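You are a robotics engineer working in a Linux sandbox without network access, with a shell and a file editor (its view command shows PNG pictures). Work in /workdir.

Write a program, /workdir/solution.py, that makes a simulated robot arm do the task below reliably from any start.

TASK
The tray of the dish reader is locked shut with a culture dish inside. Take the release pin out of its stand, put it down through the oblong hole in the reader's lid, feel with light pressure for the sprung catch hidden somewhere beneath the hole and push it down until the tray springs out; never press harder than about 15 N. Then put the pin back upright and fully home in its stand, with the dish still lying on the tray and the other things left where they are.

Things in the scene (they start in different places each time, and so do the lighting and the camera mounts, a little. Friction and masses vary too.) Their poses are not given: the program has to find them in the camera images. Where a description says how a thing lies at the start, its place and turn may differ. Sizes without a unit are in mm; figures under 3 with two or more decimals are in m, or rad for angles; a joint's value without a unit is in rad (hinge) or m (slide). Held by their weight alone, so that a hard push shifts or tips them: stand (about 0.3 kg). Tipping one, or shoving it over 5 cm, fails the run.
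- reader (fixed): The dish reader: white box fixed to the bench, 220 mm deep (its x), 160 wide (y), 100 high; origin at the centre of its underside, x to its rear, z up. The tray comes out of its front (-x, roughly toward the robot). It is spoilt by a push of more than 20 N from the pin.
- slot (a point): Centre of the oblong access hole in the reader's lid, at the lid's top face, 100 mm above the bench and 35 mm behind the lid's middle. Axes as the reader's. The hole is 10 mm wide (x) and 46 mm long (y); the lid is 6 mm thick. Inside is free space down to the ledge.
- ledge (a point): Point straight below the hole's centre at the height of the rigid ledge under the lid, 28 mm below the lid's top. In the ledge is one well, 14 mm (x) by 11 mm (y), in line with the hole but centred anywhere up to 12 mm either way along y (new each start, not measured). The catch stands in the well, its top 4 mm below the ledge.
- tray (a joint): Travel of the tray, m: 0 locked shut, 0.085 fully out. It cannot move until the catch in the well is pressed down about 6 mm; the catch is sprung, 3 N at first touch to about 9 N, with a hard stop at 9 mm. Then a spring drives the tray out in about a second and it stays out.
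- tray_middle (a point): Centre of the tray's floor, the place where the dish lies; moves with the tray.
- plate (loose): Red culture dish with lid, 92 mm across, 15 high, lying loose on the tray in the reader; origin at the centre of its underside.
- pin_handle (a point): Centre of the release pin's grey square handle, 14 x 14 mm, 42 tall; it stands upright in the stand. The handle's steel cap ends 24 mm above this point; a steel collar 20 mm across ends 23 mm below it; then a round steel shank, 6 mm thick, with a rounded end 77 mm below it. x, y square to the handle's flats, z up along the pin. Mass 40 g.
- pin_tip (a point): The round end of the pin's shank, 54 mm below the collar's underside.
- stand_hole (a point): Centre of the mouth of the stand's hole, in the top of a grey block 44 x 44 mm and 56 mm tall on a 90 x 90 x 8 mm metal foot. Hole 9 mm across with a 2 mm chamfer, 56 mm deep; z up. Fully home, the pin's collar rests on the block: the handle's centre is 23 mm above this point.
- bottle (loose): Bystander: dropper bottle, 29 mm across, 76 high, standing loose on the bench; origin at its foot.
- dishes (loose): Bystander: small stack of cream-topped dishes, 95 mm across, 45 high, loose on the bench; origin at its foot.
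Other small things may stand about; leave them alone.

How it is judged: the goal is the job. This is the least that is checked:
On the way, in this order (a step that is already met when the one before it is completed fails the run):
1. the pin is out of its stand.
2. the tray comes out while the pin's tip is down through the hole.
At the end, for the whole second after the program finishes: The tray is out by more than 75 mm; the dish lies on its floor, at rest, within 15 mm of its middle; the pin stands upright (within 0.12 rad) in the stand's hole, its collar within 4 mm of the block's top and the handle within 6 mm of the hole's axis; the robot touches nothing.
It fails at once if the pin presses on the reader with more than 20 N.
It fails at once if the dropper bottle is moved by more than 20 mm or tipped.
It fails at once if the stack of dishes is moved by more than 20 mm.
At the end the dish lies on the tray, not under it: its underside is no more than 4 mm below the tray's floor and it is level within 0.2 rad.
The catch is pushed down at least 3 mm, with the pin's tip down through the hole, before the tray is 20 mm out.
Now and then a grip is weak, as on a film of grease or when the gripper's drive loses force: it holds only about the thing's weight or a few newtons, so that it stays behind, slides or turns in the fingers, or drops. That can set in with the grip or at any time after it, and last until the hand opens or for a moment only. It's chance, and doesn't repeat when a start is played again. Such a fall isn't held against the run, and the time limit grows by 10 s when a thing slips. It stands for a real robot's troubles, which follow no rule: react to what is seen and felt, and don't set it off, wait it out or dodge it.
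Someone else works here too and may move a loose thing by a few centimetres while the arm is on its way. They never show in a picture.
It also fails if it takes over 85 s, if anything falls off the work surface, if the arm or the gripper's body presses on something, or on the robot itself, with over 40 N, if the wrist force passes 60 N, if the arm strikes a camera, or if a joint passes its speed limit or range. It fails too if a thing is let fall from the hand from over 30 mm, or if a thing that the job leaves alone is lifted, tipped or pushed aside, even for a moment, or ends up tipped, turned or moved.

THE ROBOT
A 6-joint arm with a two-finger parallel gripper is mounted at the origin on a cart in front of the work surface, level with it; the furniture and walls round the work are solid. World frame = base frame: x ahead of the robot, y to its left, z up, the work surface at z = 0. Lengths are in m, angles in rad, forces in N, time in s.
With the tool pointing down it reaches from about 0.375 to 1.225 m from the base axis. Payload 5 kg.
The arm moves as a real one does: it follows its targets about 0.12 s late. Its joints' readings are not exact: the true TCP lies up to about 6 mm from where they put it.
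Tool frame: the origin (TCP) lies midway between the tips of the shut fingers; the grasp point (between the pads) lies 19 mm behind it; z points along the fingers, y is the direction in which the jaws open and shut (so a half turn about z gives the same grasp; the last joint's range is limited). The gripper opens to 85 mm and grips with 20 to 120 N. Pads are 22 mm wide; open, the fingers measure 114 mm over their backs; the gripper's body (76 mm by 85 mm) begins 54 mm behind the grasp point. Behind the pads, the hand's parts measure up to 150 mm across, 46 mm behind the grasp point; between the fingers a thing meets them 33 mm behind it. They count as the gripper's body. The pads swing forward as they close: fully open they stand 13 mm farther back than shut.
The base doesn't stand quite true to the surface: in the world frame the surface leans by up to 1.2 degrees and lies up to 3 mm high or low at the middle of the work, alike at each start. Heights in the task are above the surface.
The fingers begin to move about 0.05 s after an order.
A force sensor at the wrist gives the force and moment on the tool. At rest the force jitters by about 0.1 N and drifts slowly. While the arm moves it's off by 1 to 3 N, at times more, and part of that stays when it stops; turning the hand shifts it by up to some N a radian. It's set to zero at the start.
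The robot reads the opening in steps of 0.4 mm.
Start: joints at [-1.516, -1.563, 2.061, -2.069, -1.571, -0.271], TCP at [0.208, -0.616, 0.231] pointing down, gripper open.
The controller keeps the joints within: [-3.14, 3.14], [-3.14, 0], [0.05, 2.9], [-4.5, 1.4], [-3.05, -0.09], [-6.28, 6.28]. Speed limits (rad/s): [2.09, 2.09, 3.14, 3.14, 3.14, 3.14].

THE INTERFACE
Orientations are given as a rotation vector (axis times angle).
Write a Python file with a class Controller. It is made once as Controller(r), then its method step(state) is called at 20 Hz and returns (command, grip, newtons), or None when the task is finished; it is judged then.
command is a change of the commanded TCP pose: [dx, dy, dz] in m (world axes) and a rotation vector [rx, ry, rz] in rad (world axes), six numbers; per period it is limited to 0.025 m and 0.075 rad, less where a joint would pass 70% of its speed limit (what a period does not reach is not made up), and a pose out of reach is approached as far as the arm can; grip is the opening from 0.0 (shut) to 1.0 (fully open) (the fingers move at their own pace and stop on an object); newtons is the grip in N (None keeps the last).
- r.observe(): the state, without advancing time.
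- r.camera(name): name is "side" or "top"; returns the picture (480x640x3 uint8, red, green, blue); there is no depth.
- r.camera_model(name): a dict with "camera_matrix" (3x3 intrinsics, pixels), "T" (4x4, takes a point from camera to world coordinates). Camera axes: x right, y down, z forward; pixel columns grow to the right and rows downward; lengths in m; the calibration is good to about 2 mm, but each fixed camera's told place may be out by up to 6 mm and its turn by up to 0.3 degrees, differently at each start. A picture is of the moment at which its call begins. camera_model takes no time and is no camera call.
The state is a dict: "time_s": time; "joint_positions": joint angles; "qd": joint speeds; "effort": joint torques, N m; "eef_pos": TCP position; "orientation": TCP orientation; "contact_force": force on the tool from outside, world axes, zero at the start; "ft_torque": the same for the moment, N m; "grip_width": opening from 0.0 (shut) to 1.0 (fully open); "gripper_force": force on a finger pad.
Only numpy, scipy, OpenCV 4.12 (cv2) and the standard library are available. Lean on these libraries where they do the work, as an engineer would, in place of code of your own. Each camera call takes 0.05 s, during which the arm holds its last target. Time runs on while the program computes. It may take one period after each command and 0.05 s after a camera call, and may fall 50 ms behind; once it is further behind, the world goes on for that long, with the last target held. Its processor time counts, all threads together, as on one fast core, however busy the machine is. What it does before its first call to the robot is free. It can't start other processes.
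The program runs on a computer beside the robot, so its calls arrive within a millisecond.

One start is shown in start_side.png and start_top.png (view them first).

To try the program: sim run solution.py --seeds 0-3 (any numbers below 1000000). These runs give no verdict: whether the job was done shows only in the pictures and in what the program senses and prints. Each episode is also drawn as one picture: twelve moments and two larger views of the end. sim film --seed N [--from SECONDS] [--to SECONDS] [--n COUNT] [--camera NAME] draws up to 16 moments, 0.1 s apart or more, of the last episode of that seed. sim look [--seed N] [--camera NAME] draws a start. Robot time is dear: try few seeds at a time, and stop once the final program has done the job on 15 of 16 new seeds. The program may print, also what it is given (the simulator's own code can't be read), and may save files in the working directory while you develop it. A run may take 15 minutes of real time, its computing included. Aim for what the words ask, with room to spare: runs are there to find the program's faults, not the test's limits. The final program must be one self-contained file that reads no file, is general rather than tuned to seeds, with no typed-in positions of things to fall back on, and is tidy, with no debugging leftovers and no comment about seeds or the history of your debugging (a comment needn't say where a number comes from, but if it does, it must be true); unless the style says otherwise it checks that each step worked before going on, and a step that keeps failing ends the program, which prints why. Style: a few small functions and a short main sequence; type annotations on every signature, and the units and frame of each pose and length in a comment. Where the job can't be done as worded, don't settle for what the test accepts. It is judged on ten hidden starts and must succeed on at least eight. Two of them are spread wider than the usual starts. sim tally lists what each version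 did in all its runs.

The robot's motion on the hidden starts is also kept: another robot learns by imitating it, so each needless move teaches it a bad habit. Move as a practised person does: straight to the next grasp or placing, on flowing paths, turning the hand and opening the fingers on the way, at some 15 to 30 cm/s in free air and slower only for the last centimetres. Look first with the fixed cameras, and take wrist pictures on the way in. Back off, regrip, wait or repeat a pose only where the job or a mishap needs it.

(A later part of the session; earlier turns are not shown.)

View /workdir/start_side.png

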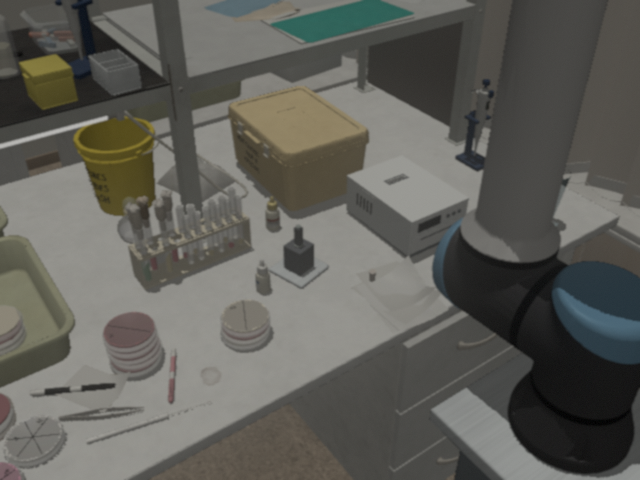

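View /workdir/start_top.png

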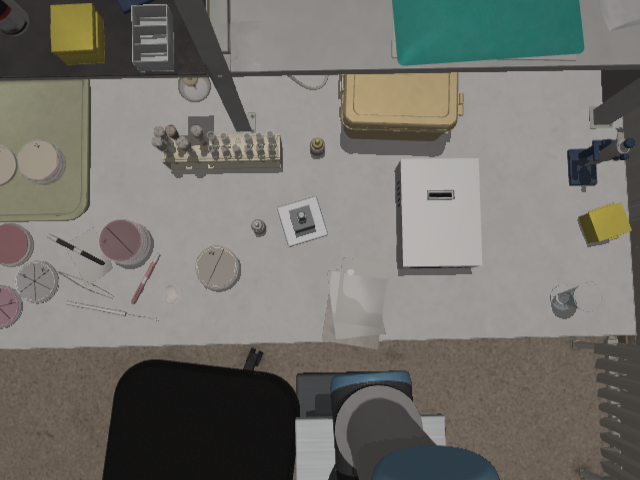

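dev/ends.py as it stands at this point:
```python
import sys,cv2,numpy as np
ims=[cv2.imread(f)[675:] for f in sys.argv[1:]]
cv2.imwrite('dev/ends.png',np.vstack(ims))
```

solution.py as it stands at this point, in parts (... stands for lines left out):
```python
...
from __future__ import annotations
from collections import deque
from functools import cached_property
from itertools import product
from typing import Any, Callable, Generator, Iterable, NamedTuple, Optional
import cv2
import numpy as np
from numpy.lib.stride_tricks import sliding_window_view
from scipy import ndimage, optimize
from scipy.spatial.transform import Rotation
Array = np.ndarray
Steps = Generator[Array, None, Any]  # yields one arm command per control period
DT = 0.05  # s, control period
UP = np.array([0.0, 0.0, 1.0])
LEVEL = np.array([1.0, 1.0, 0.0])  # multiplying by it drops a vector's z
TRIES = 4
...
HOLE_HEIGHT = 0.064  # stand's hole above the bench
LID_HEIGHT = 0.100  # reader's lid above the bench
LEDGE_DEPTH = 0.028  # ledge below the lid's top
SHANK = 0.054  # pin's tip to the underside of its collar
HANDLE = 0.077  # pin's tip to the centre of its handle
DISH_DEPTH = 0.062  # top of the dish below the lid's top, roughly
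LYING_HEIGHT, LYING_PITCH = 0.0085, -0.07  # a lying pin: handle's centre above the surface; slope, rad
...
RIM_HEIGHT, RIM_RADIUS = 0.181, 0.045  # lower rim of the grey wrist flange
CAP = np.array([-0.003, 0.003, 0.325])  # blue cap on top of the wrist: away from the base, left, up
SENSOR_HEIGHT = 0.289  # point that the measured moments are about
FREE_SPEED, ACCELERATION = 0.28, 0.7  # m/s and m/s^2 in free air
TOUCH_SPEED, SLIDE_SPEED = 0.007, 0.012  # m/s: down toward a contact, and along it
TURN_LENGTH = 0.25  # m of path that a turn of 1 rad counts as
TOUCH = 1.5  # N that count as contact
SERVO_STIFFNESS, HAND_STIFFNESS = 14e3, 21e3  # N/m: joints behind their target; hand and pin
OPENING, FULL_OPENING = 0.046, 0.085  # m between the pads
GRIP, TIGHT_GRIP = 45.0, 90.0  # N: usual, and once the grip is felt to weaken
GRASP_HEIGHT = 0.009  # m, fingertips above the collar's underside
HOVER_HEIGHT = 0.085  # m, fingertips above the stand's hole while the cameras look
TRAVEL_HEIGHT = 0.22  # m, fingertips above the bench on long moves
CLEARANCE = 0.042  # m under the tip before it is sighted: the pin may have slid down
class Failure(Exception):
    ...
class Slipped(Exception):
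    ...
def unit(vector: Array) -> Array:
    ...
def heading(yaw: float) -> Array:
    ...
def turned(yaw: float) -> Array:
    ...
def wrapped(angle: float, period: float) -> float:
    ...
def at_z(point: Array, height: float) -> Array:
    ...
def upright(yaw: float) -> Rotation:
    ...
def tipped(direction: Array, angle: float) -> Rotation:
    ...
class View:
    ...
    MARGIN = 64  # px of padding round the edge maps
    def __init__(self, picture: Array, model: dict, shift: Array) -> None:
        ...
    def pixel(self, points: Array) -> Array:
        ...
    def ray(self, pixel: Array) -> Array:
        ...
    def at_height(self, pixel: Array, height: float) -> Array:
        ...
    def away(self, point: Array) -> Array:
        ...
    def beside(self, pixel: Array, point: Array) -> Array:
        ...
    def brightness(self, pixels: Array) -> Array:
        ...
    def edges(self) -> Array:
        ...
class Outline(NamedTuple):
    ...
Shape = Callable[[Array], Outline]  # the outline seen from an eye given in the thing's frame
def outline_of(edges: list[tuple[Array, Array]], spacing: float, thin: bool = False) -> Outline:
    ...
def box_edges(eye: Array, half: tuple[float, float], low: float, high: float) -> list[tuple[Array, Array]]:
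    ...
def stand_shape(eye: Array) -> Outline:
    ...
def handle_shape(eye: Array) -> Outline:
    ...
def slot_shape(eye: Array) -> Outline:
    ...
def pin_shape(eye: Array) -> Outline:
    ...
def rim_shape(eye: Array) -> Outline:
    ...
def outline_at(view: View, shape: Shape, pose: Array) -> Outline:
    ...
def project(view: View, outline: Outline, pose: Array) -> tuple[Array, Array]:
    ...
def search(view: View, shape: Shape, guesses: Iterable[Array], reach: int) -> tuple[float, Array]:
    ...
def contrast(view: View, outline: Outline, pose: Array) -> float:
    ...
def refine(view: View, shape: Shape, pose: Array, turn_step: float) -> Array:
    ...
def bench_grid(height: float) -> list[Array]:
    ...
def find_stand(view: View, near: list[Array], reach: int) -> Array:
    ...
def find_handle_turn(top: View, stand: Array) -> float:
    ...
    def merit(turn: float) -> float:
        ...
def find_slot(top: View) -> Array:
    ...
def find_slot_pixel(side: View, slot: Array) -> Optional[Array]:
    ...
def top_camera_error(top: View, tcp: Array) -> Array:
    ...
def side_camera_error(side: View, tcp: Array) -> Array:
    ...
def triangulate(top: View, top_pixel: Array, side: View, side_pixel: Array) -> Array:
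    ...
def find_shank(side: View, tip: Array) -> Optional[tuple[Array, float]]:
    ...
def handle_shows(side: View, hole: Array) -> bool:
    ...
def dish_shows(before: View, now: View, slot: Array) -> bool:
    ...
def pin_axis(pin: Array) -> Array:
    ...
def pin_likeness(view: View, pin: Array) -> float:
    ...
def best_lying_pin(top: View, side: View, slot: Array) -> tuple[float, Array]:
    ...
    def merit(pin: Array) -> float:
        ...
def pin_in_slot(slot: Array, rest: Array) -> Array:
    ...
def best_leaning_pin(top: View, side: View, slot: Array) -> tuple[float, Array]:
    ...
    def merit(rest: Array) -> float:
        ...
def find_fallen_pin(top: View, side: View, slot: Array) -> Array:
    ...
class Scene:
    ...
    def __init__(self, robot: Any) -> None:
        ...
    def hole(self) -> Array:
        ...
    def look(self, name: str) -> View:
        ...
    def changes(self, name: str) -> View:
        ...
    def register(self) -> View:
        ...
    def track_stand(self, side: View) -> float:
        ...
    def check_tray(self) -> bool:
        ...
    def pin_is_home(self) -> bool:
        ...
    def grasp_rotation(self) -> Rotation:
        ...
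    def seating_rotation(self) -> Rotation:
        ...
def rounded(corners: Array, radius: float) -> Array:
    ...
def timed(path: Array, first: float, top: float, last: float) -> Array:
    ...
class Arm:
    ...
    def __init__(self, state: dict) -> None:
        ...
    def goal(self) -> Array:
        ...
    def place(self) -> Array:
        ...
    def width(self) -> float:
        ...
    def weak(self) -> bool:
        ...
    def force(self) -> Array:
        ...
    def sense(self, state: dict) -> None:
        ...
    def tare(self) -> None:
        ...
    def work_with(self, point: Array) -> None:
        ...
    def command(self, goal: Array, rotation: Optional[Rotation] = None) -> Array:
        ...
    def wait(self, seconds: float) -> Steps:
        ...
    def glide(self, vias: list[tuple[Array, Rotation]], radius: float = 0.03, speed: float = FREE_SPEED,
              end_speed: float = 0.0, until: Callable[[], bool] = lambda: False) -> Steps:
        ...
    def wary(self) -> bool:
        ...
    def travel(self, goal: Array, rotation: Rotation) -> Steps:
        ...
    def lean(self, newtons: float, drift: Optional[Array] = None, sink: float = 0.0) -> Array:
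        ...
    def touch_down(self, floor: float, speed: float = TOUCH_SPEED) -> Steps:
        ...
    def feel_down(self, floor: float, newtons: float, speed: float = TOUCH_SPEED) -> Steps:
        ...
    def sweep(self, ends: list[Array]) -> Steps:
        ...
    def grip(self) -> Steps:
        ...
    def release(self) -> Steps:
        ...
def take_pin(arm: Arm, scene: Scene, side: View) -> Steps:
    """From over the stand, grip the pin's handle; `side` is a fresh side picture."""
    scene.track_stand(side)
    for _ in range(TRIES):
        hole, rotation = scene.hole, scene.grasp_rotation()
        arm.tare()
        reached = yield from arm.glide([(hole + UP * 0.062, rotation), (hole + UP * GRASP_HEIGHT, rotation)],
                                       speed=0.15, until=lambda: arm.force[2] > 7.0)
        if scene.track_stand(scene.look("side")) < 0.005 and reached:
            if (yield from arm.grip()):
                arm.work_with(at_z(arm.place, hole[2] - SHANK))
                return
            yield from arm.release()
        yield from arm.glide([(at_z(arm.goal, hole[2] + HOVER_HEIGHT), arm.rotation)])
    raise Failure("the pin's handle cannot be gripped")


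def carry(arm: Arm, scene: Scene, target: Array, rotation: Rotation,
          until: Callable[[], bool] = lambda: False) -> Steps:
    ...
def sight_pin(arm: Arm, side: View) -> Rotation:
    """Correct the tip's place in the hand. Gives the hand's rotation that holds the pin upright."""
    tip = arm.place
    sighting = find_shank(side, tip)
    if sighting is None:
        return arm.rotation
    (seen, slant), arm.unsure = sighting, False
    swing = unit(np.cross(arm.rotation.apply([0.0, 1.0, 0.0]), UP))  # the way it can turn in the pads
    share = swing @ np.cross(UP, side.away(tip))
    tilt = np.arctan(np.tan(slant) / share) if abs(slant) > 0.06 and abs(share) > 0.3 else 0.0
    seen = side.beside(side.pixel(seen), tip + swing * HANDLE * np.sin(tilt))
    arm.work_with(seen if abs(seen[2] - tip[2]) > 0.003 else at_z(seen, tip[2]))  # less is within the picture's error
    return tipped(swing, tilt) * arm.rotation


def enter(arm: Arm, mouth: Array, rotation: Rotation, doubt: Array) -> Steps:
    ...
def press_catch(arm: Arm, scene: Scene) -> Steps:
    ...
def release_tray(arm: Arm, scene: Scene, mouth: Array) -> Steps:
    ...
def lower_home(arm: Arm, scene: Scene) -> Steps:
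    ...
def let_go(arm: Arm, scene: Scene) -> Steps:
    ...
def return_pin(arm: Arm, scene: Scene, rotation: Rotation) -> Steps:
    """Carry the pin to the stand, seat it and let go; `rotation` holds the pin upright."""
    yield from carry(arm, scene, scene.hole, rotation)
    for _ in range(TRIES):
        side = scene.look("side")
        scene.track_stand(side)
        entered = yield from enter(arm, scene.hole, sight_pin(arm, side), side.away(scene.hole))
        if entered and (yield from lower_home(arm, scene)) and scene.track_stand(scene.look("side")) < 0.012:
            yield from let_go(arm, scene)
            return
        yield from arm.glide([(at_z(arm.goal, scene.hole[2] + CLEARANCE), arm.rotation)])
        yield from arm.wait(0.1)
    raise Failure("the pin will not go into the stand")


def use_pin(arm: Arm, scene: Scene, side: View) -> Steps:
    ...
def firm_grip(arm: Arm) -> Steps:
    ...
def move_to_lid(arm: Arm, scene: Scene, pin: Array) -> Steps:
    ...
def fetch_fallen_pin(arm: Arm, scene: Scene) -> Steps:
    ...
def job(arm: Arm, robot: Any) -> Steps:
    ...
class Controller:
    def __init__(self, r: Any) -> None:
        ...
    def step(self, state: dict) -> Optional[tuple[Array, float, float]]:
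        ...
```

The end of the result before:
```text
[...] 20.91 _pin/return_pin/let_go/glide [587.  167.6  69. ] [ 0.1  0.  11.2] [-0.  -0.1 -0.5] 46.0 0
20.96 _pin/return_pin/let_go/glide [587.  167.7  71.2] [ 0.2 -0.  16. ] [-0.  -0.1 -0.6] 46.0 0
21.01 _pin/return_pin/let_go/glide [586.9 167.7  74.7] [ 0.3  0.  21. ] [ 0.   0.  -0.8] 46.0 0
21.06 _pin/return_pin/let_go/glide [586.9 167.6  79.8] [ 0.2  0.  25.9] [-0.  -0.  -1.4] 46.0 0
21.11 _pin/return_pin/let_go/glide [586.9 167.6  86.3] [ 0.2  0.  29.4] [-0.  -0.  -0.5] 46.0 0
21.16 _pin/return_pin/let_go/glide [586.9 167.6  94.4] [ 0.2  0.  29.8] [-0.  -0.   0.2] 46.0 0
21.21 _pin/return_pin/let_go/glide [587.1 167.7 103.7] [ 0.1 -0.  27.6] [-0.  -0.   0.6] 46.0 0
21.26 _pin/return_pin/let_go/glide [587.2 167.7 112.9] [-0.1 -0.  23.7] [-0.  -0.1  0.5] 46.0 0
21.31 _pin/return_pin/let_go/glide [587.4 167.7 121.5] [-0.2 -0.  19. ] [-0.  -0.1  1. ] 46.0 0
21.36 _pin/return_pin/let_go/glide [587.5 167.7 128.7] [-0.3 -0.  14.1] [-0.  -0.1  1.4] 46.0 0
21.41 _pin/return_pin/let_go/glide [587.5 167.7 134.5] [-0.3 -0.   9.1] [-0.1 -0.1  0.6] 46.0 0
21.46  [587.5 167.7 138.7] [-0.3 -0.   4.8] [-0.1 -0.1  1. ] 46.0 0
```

```bash
cd /workdir && cat > dev/p20.py <<'E'
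import pickle,numpy as np,cv2,sys
sys.path.insert(0,'.')
import solution as S
d=pickle.load(open('data/r024.pk','rb'))
out=[]
for n,st,im in d['pics']:
    if n=='side' and (17.4<st['time_s']<17.8 or 7<st['time_s']<9.5):
        v=S.View(im,d['side'],np.zeros(3)); u,w=v.pixel(st['eef_pos']-[0,0,.03]).astype(int)
        out.append(cv2.resize(im[w-45:w+45,u-35:u+35,::-1],None,fx=7,fy=7,interpolation=cv2.INTER_CUBIC)); print(st['time_s'])
cv2.imwrite('dev/o.png',np.hstack(out))
E
python3 dev/p20.py; ls dev
```

View /workdir/dev/o.png

```text
8.1583
17.6083
a_vision.py
b_motion.py
c_log.py
d.py
drop.py
ends.png
ends.py
ex1.py
fake.py
grab.py
o.png
p0.py
p1.py
p10.py
p11.py
p12.py
p13.py
p14.py
p15.py
p2.py
p20.py
p3.py
p4.py
p5.py
p6.py
p7.py
p8.py
p9.py
probe.py
run.sh
seg.py
sheet.py
show.py
t.py
v1.py
vis.py
zoom.py
```

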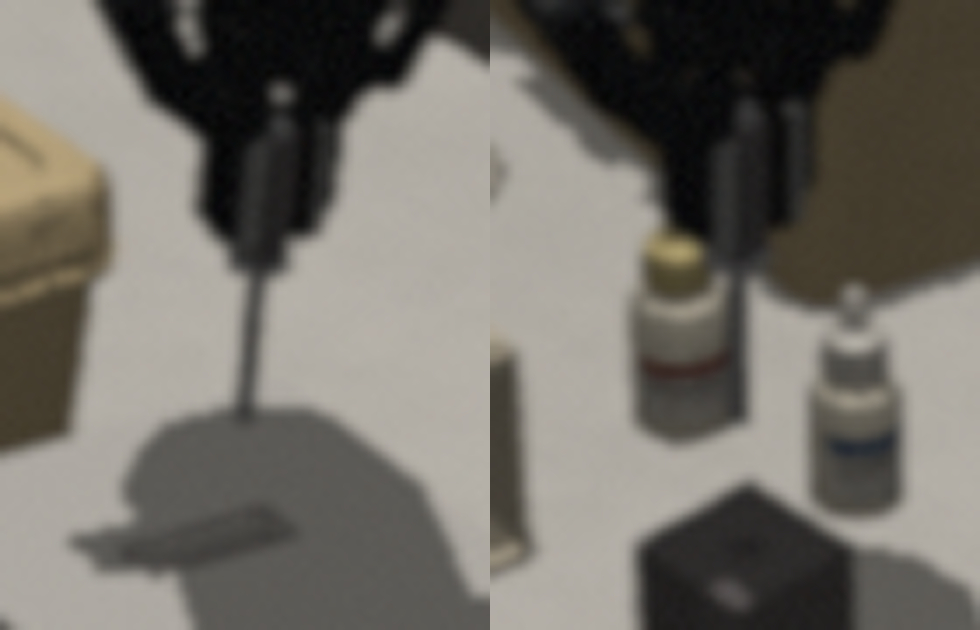

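```bash
cd /workdir && cat > dev/p21.py <<'E'
import pickle,numpy as np,cv2,sys,glob
sys.path.insert(0,'.')
import solution as S
np.set_printoptions(suppress=True,linewidth=200)
fmt=lambda r,tip,v: 'None'.ljust(24) if r is None else '%5.1f %5.1f %5.2f       '%((r[0]-tip)@np.cross(S.UP,v.away(tip))*1e3,(r[0]-tip)[2]*1e3,r[1])
for f in sorted(glob.glob('data/r0*.pk')):
    d=pickle.load(open(f,'rb'))
    try:
        sides=[(st,im) for n,st,im in d['pics'] if n=='side']
        first=sides[0][1].astype(np.float32)
        sh=S.side_camera_error(S.View(sides[1][1],d['side'],np.zeros(3)),sides[1][0]['eef_pos'])
        log=d['log']
        for i,l in enumerate(log[:-1]):
            if l[0].endswith('carry/wait') and not log[i+1][0].endswith('carry/wait') and 'fetch' not in l[0]:
                t=log[i+1][1]['time_s']
                st,im=min(sides,key=lambda s:abs(s[0]['time_s']-t))
                tip=l[3]+st['eef_pos']-l[1]['eef_pos']
                v=S.View(im,d['side'],sh); w=S.View(np.minimum(128*(im+10.)/(first+10),255),d['side'],sh)
                print(f[5:9],'%5.1f'%t,l[0][-24:].ljust(24),fmt(S.find_shank(v,tip),tip,v),'|',fmt(S.find_shank(w,tip),tip,v))
    except Exception as e: print(f,type(e),e)
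E
python3 dev/p21.py
```

```text
r000   8.6 release_tray/carry/wait   -0.6   4.6  0.05        |  -1.6   4.0  0.03       
r001   8.9 release_tray/carry/wait   -3.0   3.5  0.00        |  -3.0   3.5  0.00       
r001  22.4 carry/wait                 4.9   5.0  0.03        |   5.8   5.1  0.05       
r002   9.0 release_tray/carry/wait   -2.5   1.5  0.00        |  -3.5   1.0 -0.03       
r002  21.2 carry/wait                 1.5   2.0  0.00        |   1.5   2.0  0.00       
r003   8.8 release_tray/carry/wait   -2.5   3.5 -0.03        |  -2.5   3.5 -0.03       
r003  18.6 carry/wait                -1.5   0.5 -0.03        |   0.0  -0.0  0.00       
r004   8.0 release_tray/carry/wait   -2.5   5.5  0.00        |  -2.5   5.5  0.00       
r004  17.5 carry/wait                 1.0   1.5  0.00        |   1.5   1.0  0.00       
r005   8.3 release_tray/carry/wait    0.0   3.5  0.00        |   0.0   3.5  0.00       
r005  18.0 carry/wait                -0.5   3.5 -0.03        |   0.0   4.0  0.00       
r006   7.4 release_tray/carry/wait    0.5   4.5  0.00        |   1.0   3.5  0.00       
r006  14.8 carry/wait                 0.9   4.0  0.03        |   0.9   4.0  0.03       
r007   8.0 release_tray/carry/wait   -3.0   7.0  0.00        |  -3.0   7.0  0.00       
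r007  17.8 carry/wait                 3.0   1.5  0.00        |   3.0   2.5  0.00       
r008   7.9 release_tray/carry/wait   -2.0   6.0  0.00        |  -2.0   6.0  0.00       
r008  17.0 carry/wait                 1.5   1.5  0.00        |   1.5   1.0  0.00       
r009   7.7 release_tray/carry/wait   -2.4   4.5 -0.03        |  -2.4   4.5 -0.03       
r009  15.3 carry/wait                 1.0   3.0  0.00        |   1.0   3.5  0.00       
r010   8.0 release_tray/carry/wait   -0.9   5.0 -0.03        |  -1.4   5.0 -0.03       
r010  15.7 carry/wait                 0.4  -0.5 -0.03        |   1.0   3.5  0.00       
r012   7.7 release_tray/carry/wait    1.0  -0.0  0.00        |   1.0  -0.0  0.00       
r013   8.0 release_tray/carry/wait    0.0   2.5  0.00        |   0.0   2.5  0.00       
r015  37.8 use_pin/carry/wait        -1.5  -1.5  0.00        |  -1.5  -1.5  0.00       
r015  48.2 in/return_pin/carry/wait   2.0  -4.5  0.00        |   1.5   2.5 -0.03       
r016   7.7 use_pin/carry/wait         0.5  -0.5  0.00        |   0.5  -1.0  0.00       
r016  35.8 use_pin/carry/wait         0.5  -1.5  0.00        |   0.5  -1.5  0.00       
r016  45.9 in/return_pin/carry/wait None                     | None                    
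r017   7.9 use_pin/carry/wait        -1.0   0.5  0.00        |  -1.0   0.5  0.00       
r017  18.6 in/return_pin/carry/wait   1.0  -1.5  0.00        |   1.6  -3.5  0.03       
r018   6.2 use_pin/carry/wait       None                     | None                    
r018  12.2 use_pin/carry/wait        -0.5  -1.5  0.00        |  -0.5  -1.5  0.00       
r018  23.1 in/return_pin/carry/wait   1.5  -2.0  0.00        |   1.5  -2.0  0.00       
r019   7.9 use_pin/carry/wait        -1.0   0.0  0.00        |  -1.0   0.0  0.00       
r020   8.7 use_pin/carry/wait         1.0  -2.0  0.00        |   1.0  -2.0  0.00       
r020  19.9 in/return_pin/carry/wait   0.6  -2.5  0.03        |  -0.5   6.0  0.00       
r021   7.6 use_pin/carry/wait        -0.0   0.0 -0.03        |  -0.0   0.0 -0.03       
r022   7.5 use_pin/carry/wait        -1.0   1.0  0.00        |  -1.0   1.0  0.00       
r023  11.7 use_pin/carry/wait        -1.5  -1.5  0.00        |  -1.5  -1.5  0.00       
r023  21.2 in/return_pin/carry/wait   1.3  -6.0 -0.03        |   1.0   2.5 -0.03       
r024   8.2 use_pin/carry/wait        -0.5  -1.5  0.00        |  -0.5  -1.5  0.00       
r024  17.6 in/return_pin/carry/wait   2.5   4.5  0.00        |   2.5   4.0  0.00
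```

```bash
cd /workdir && python3 - <<'E'
s=open('solution.py').read()
a="""    arm.work_with(seen if abs(seen[2] - tip[2]) > 0.003 else at_z(seen, tip[2]))  # less is within the picture's error
"""
b="""    rise = seen[2] - tip[2]  # good to a few mm; a pin taken for too short would land hard, so err toward long
    arm.work_with(seen if rise < -0.003 else at_z(seen, tip[2] + np.clip(rise - 0.005, 0.0, 0.003)))
"""
assert a in s; s=s.replace(a,b)
a="""    for _ in range(TRIES):
        side = scene.look("side")
        scene.track_stand(side)
        entered = yield from enter(arm, scene.hole, sight_pin(arm, side), side.away(scene.hole))
"""
b="""    for attempt in range(TRIES):
        side = scene.look("side")
        scene.track_stand(side)
        doubt = turned(attempt * np.pi / 2) @ side.away(scene.hole)  # along the line of sight, then across it
        entered = yield from enter(arm, scene.hole, sight_pin(arm, side), doubt)
"""
assert a in s; s=s.replace(a,b)
open('solution.py','w').write(s)
E
sim run solution.py --seeds 109-109; sim run solution.py --seeds 200-203 && python3 dev/ends.py pics/film_*_20[0-3].png
```

View /workdir/dev/ends.png

```text
seed 109: ran (23.65 s, 0.35 s of it while the program computed)
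  peaks (forces smoothed over 0.04 s; joint_speed as a share of its limit): {'wrist_N': 10.72, 'joint_speed': 0.22}
  printed:
    Done: the tray is out and the pin is home.
seed 109 drawn, picture: /workdir/pics/film_61_109.png
1 run
seed 200: ran (23.16 s, 0.36 s of it while the program computed)
  peaks (forces smoothed over 0.04 s; joint_speed as a share of its limit): {'wrist_N': 11.17, 'joint_speed': 0.28}
  printed:
    Done: the tray is out and the pin is home.
seed 201: ran (23.65 s, 0.4 s of it while the program computed)
  peaks (forces smoothed over 0.04 s; joint_speed as a share of its limit): {'wrist_N': 10.5, 'joint_speed': 0.3}
  printed:
    Done: the tray is out and the pin is home.
seed 202: ran (23.91 s, 0.46 s of it while the program computed)
  peaks (forces smoothed over 0.04 s; joint_speed as a share of its limit): {'wrist_N': 11.24, 'joint_speed': 0.25}
  printed:
    Done: the tray is out and the pin is home.
seed 203: ran (24.98 s, 0.38 s of it while the program computed)
  peaks (forces smoothed over 0.04 s; joint_speed as a share of its limit): {'wrist_N': 10.77, 'joint_speed': 0.21}
  printed:
    Done: the tray is out and the pin is home.
seed 200 drawn, picture: /workdir/pics/film_65_200.png
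seed 201 drawn, picture: /workdir/pics/film_65_201.png
seed 202 drawn, picture: /workdir/pics/film_65_202.png
seed 203 drawn, picture: /workdir/pics/film_65_203.png
4 run
```

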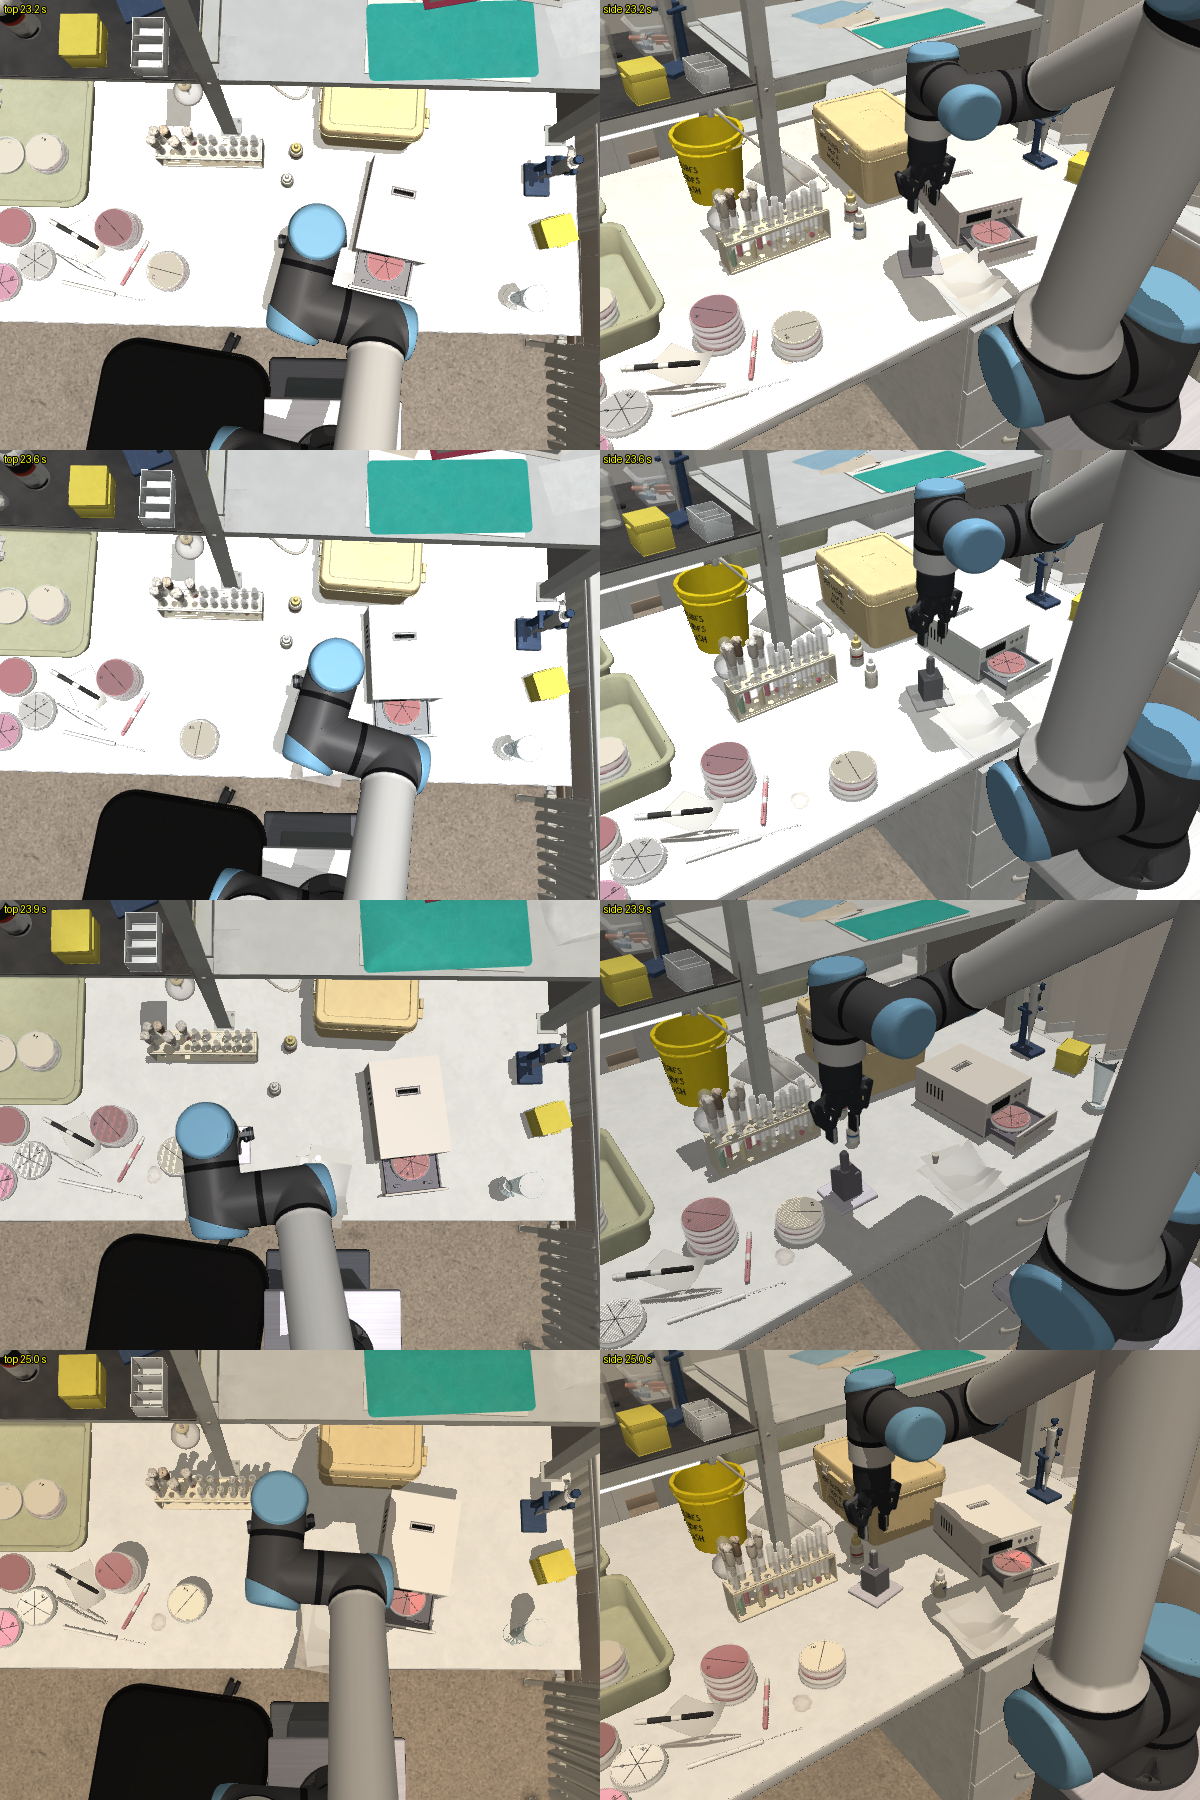

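```bash
cd /workdir && sim run solution.py --seeds 204-207 && python3 dev/ends.py pics/film_*_20[4-7].png
```

View /workdir/dev/ends.png

```text
seed 204: ran (25.12 s, 0.42 s of it while the program computed)
  peaks (forces smoothed over 0.04 s; joint_speed as a share of its limit): {'wrist_N': 10.86, 'joint_speed': 0.26}
  printed:
    Done: the tray is out and the pin is home.
seed 205: ran (24.27 s, 0.37 s of it while the program computed)
  peaks (forces smoothed over 0.04 s; joint_speed as a share of its limit): {'wrist_N': 10.34, 'joint_speed': 0.29}
  printed:
    Done: the tray is out and the pin is home.
seed 206: ran (28.25 s, 0.35 s of it while the program computed)
  peaks (forces smoothed over 0.04 s; joint_speed as a share of its limit): {'wrist_N': 10.69, 'joint_speed': 0.22}
  printed:
    The grip has weakened at 6.2 s.
    Setting the pin down to grip it afresh.
    Done: the tray is out and the pin is home.
seed 207: ran (25.18 s, 0.48 s of it while the program computed)
  peaks (forces smoothed over 0.04 s; joint_speed as a share of its limit): {'wrist_N': 10.91, 'joint_speed': 0.27}
  printed:
    Done: the tray is out and the pin is home.
seed 204 drawn, picture: /workdir/pics/film_69_204.png
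seed 205 drawn, picture: /workdir/pics/film_69_205.png
seed 206 drawn, picture: /workdir/pics/film_69_206.png
seed 207 drawn, picture: /workdir/pics/film_69_207.png
4 run
```

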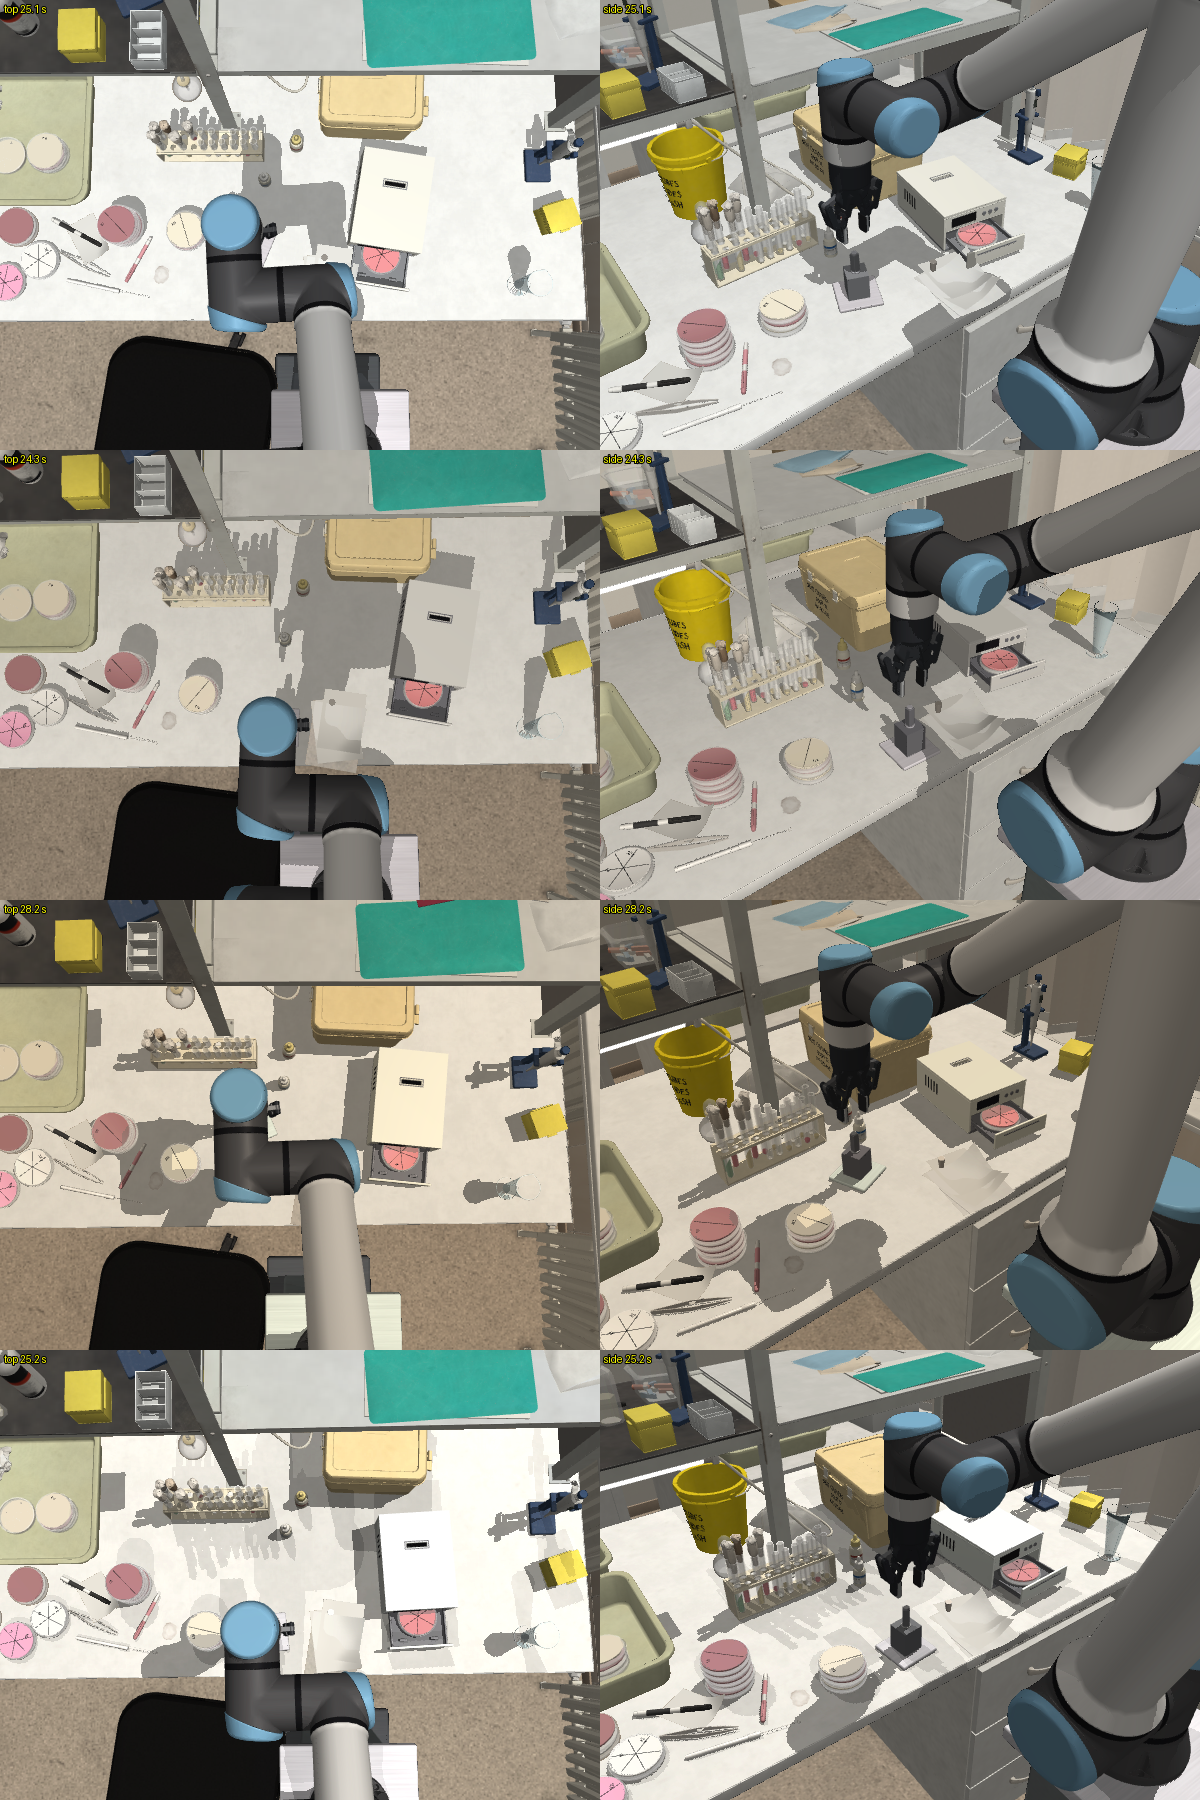

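```bash
cd /workdir && sim run solution.py --seeds 208-211 && python3 dev/ends.py pics/film_*_20[89].png pics/film_*_21[01].png
```

View /workdir/dev/ends.png

```text
seed 208: ran (24.75 s, 0.4 s of it while the program computed)
  peaks (forces smoothed over 0.04 s; joint_speed as a share of its limit): {'wrist_N': 10.47, 'joint_speed': 0.26}
  printed:
    Done: the tray is out and the pin is home.
seed 209: ran (24.23 s, 0.43 s of it while the program computed)
  peaks (forces smoothed over 0.04 s; joint_speed as a share of its limit): {'wrist_N': 10.89, 'joint_speed': 0.24}
  printed:
    Done: the tray is out and the pin is home.
seed 210: ran (23.97 s, 0.42 s of it while the program computed)
  peaks (forces smoothed over 0.04 s; joint_speed as a share of its limit): {'wrist_N': 10.54, 'joint_speed': 0.2}
  printed:
    Done: the tray is out and the pin is home.
seed 211: ran (22.86 s, 0.41 s of it while the program computed)
  peaks (forces smoothed over 0.04 s; joint_speed as a share of its limit): {'wrist_N': 10.85, 'joint_speed': 0.22}
  printed:
    Done: the tray is out and the pin is home.
seed 208 drawn, picture: /workdir/pics/film_73_208.png
seed 209 drawn, picture: /workdir/pics/film_73_209.png
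seed 210 drawn, picture: /workdir/pics/film_73_210.png
seed 211 drawn, picture: /workdir/pics/film_73_211.png
4 run
```

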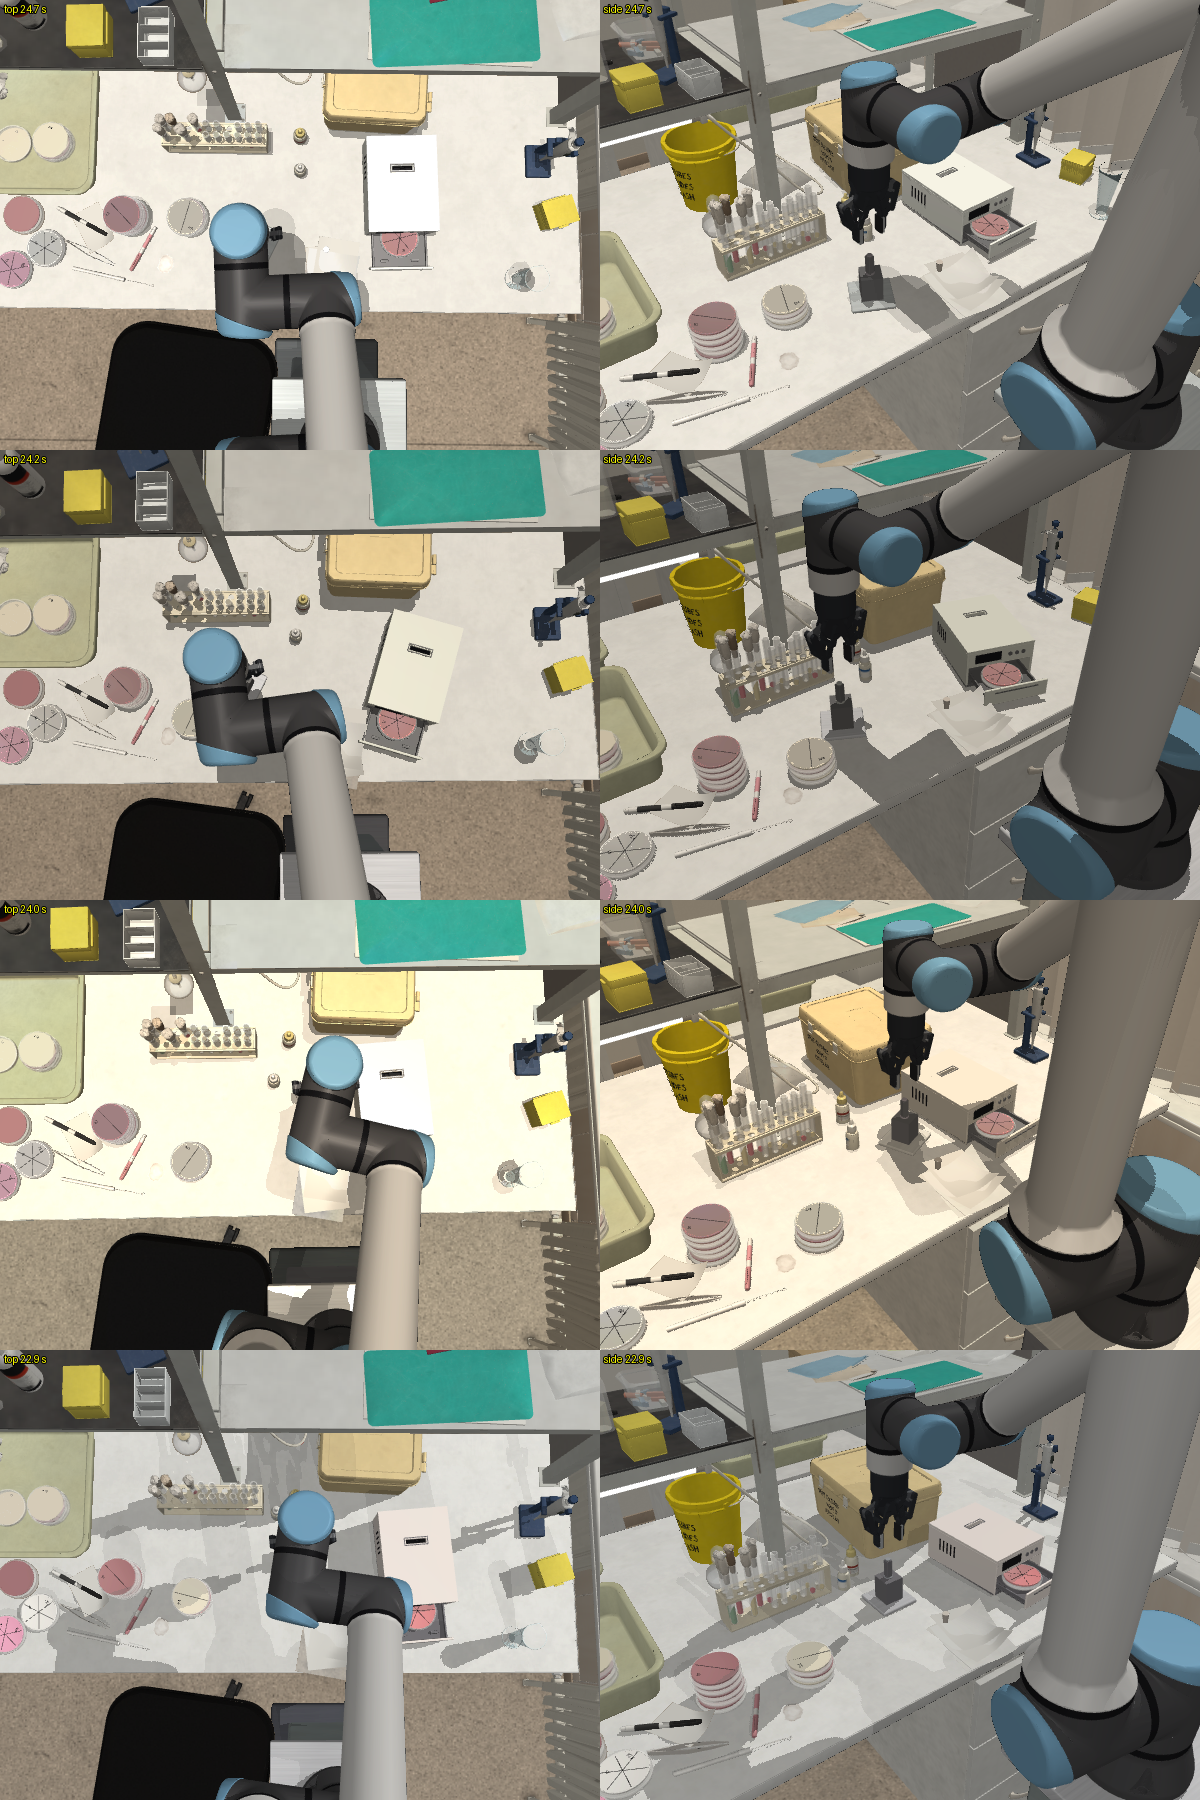

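```bash
cd /workdir && sim run solution.py --seeds 212-215 && python3 dev/ends.py pics/film_*_21[2-5].png; sim tally | tail -40
```

View /workdir/dev/ends.png

```text
seed 212: ran (24.3 s, 0.4 s of it while the program computed)
  peaks (forces smoothed over 0.04 s; joint_speed as a share of its limit): {'wrist_N': 10.57, 'joint_speed': 0.26}
  printed:
    Done: the tray is out and the pin is home.
seed 213: ran (23.64 s, 0.39 s of it while the program computed)
  peaks (forces smoothed over 0.04 s; joint_speed as a share of its limit): {'wrist_N': 10.69, 'joint_speed': 0.29}
  printed:
    Done: the tray is out and the pin is home.
seed 214: ran (25.07 s, 0.42 s of it while the program computed)
  peaks (forces smoothed over 0.04 s; joint_speed as a share of its limit): {'wrist_N': 11.08, 'joint_speed': 0.23}
  printed:
    Done: the tray is out and the pin is home.
seed 215: ran (24.15 s, 0.4 s of it while the program computed)
  peaks (forces smoothed over 0.04 s; joint_speed as a share of its limit): {'wrist_N': 10.65, 'joint_speed': 0.27}
  printed:
    Done: the tray is out and the pin is home.
seed 212 drawn, picture: /workdir/pics/film_77_212.png
seed 213 drawn, picture: /workdir/pics/film_77_213.png
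seed 214 drawn, picture: /workdir/pics/film_77_214.png
seed 215 drawn, picture: /workdir/pics/film_77_215.png
4 run
versions 1-11: 38 runs
version 12, dev/t.py: 1 runs, on seeds 10; peak wrist force 30 N, highest fall 125 mm, largest shift of a thing to be left alone 0 mm
version 13, dev/t.py: 1 runs, on seeds 11; peak wrist force 20 N, highest fall 43 mm, largest shift of a thing to be left alone 0 mm
version 14, dev/t.py: 1 runs, on seeds 17; peak wrist force 10 N, highest fall 0 mm, largest shift of a thing to be left alone 0 mm
version 15, dev/t.py: 1 runs, on seeds 18; peak wrist force 11 N, highest fall 0 mm, largest shift of a thing to be left alone 0 mm
version 16, dev/t.py: 1 runs, on seeds 17; peak wrist force 10 N, highest fall 7 mm, largest shift of a thing to be left alone 0 mm
version 17, dev/t.py: 1 runs, on seeds 19; peak wrist force 11 N, highest fall 0 mm, largest shift of a thing to be left alone 0 mm
version 18, dev/t.py: 1 runs, on seeds 20; peak wrist force 11 N, highest fall 115 mm, largest shift of a thing to be left alone 0 mm
version 19, dev/t.py: 1 runs, on seeds 21; peak wrist force 11 N, highest fall 6 mm, largest shift of a thing to be left alone 0 mm
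version 20, dev/t.py: 1 runs, on seeds 22; peak wrist force 10 N, highest fall 13 mm, largest shift of a thing to be left alone 0 mm
version 21, solution.py: 12 runs, on seeds 100-111; peak wrist force 15 N, highest fall 0 mm, largest shift of a thing to be left alone 0 mm
version 22, dev/t.py: 1 runs, on seeds 109; peak wrist force 14 N, highest fall 0 mm, largest shift of a thing to be left alone 0 mm
version 23, solution.py as it stands: 17 runs, on seeds 109,200-215; peak wrist force 11 N, highest fall 0 mm, largest shift of a thing to be left alone 0 mm
```

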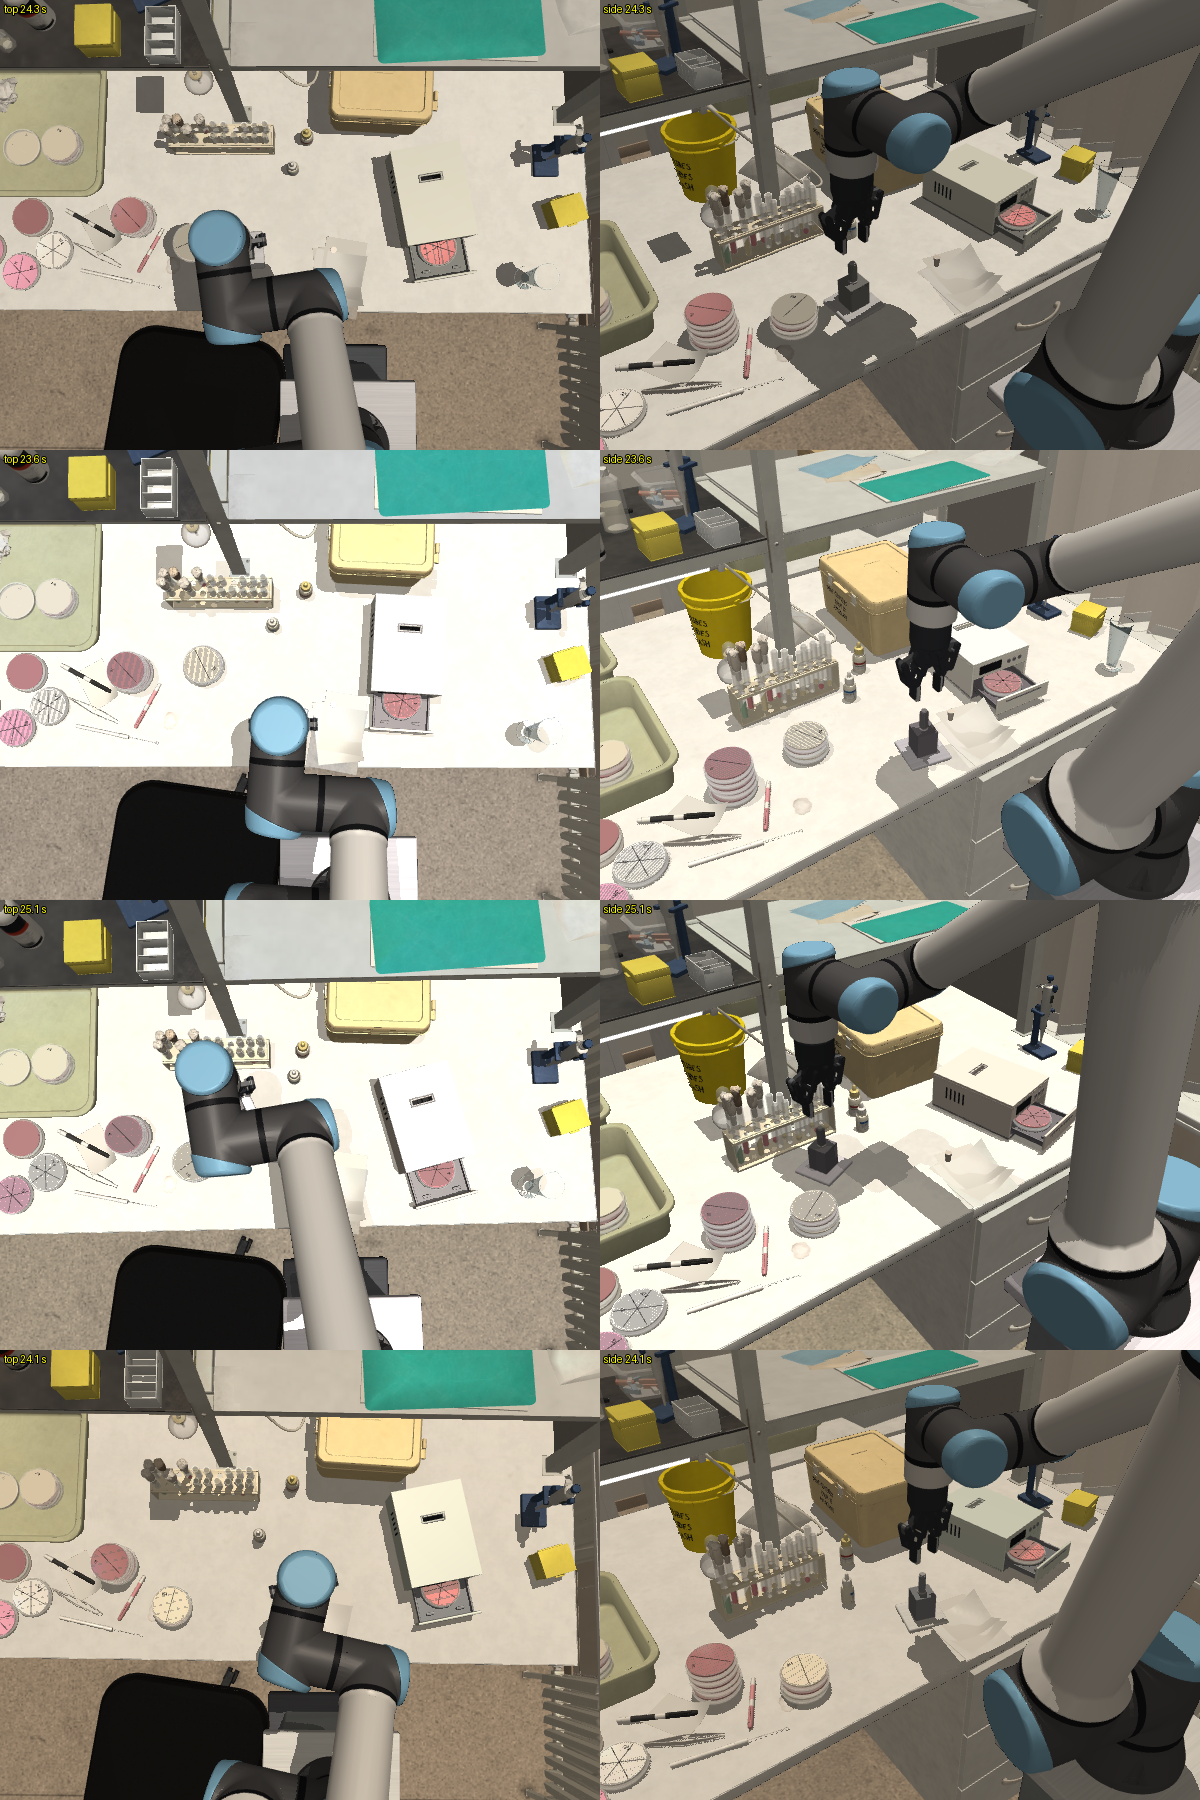

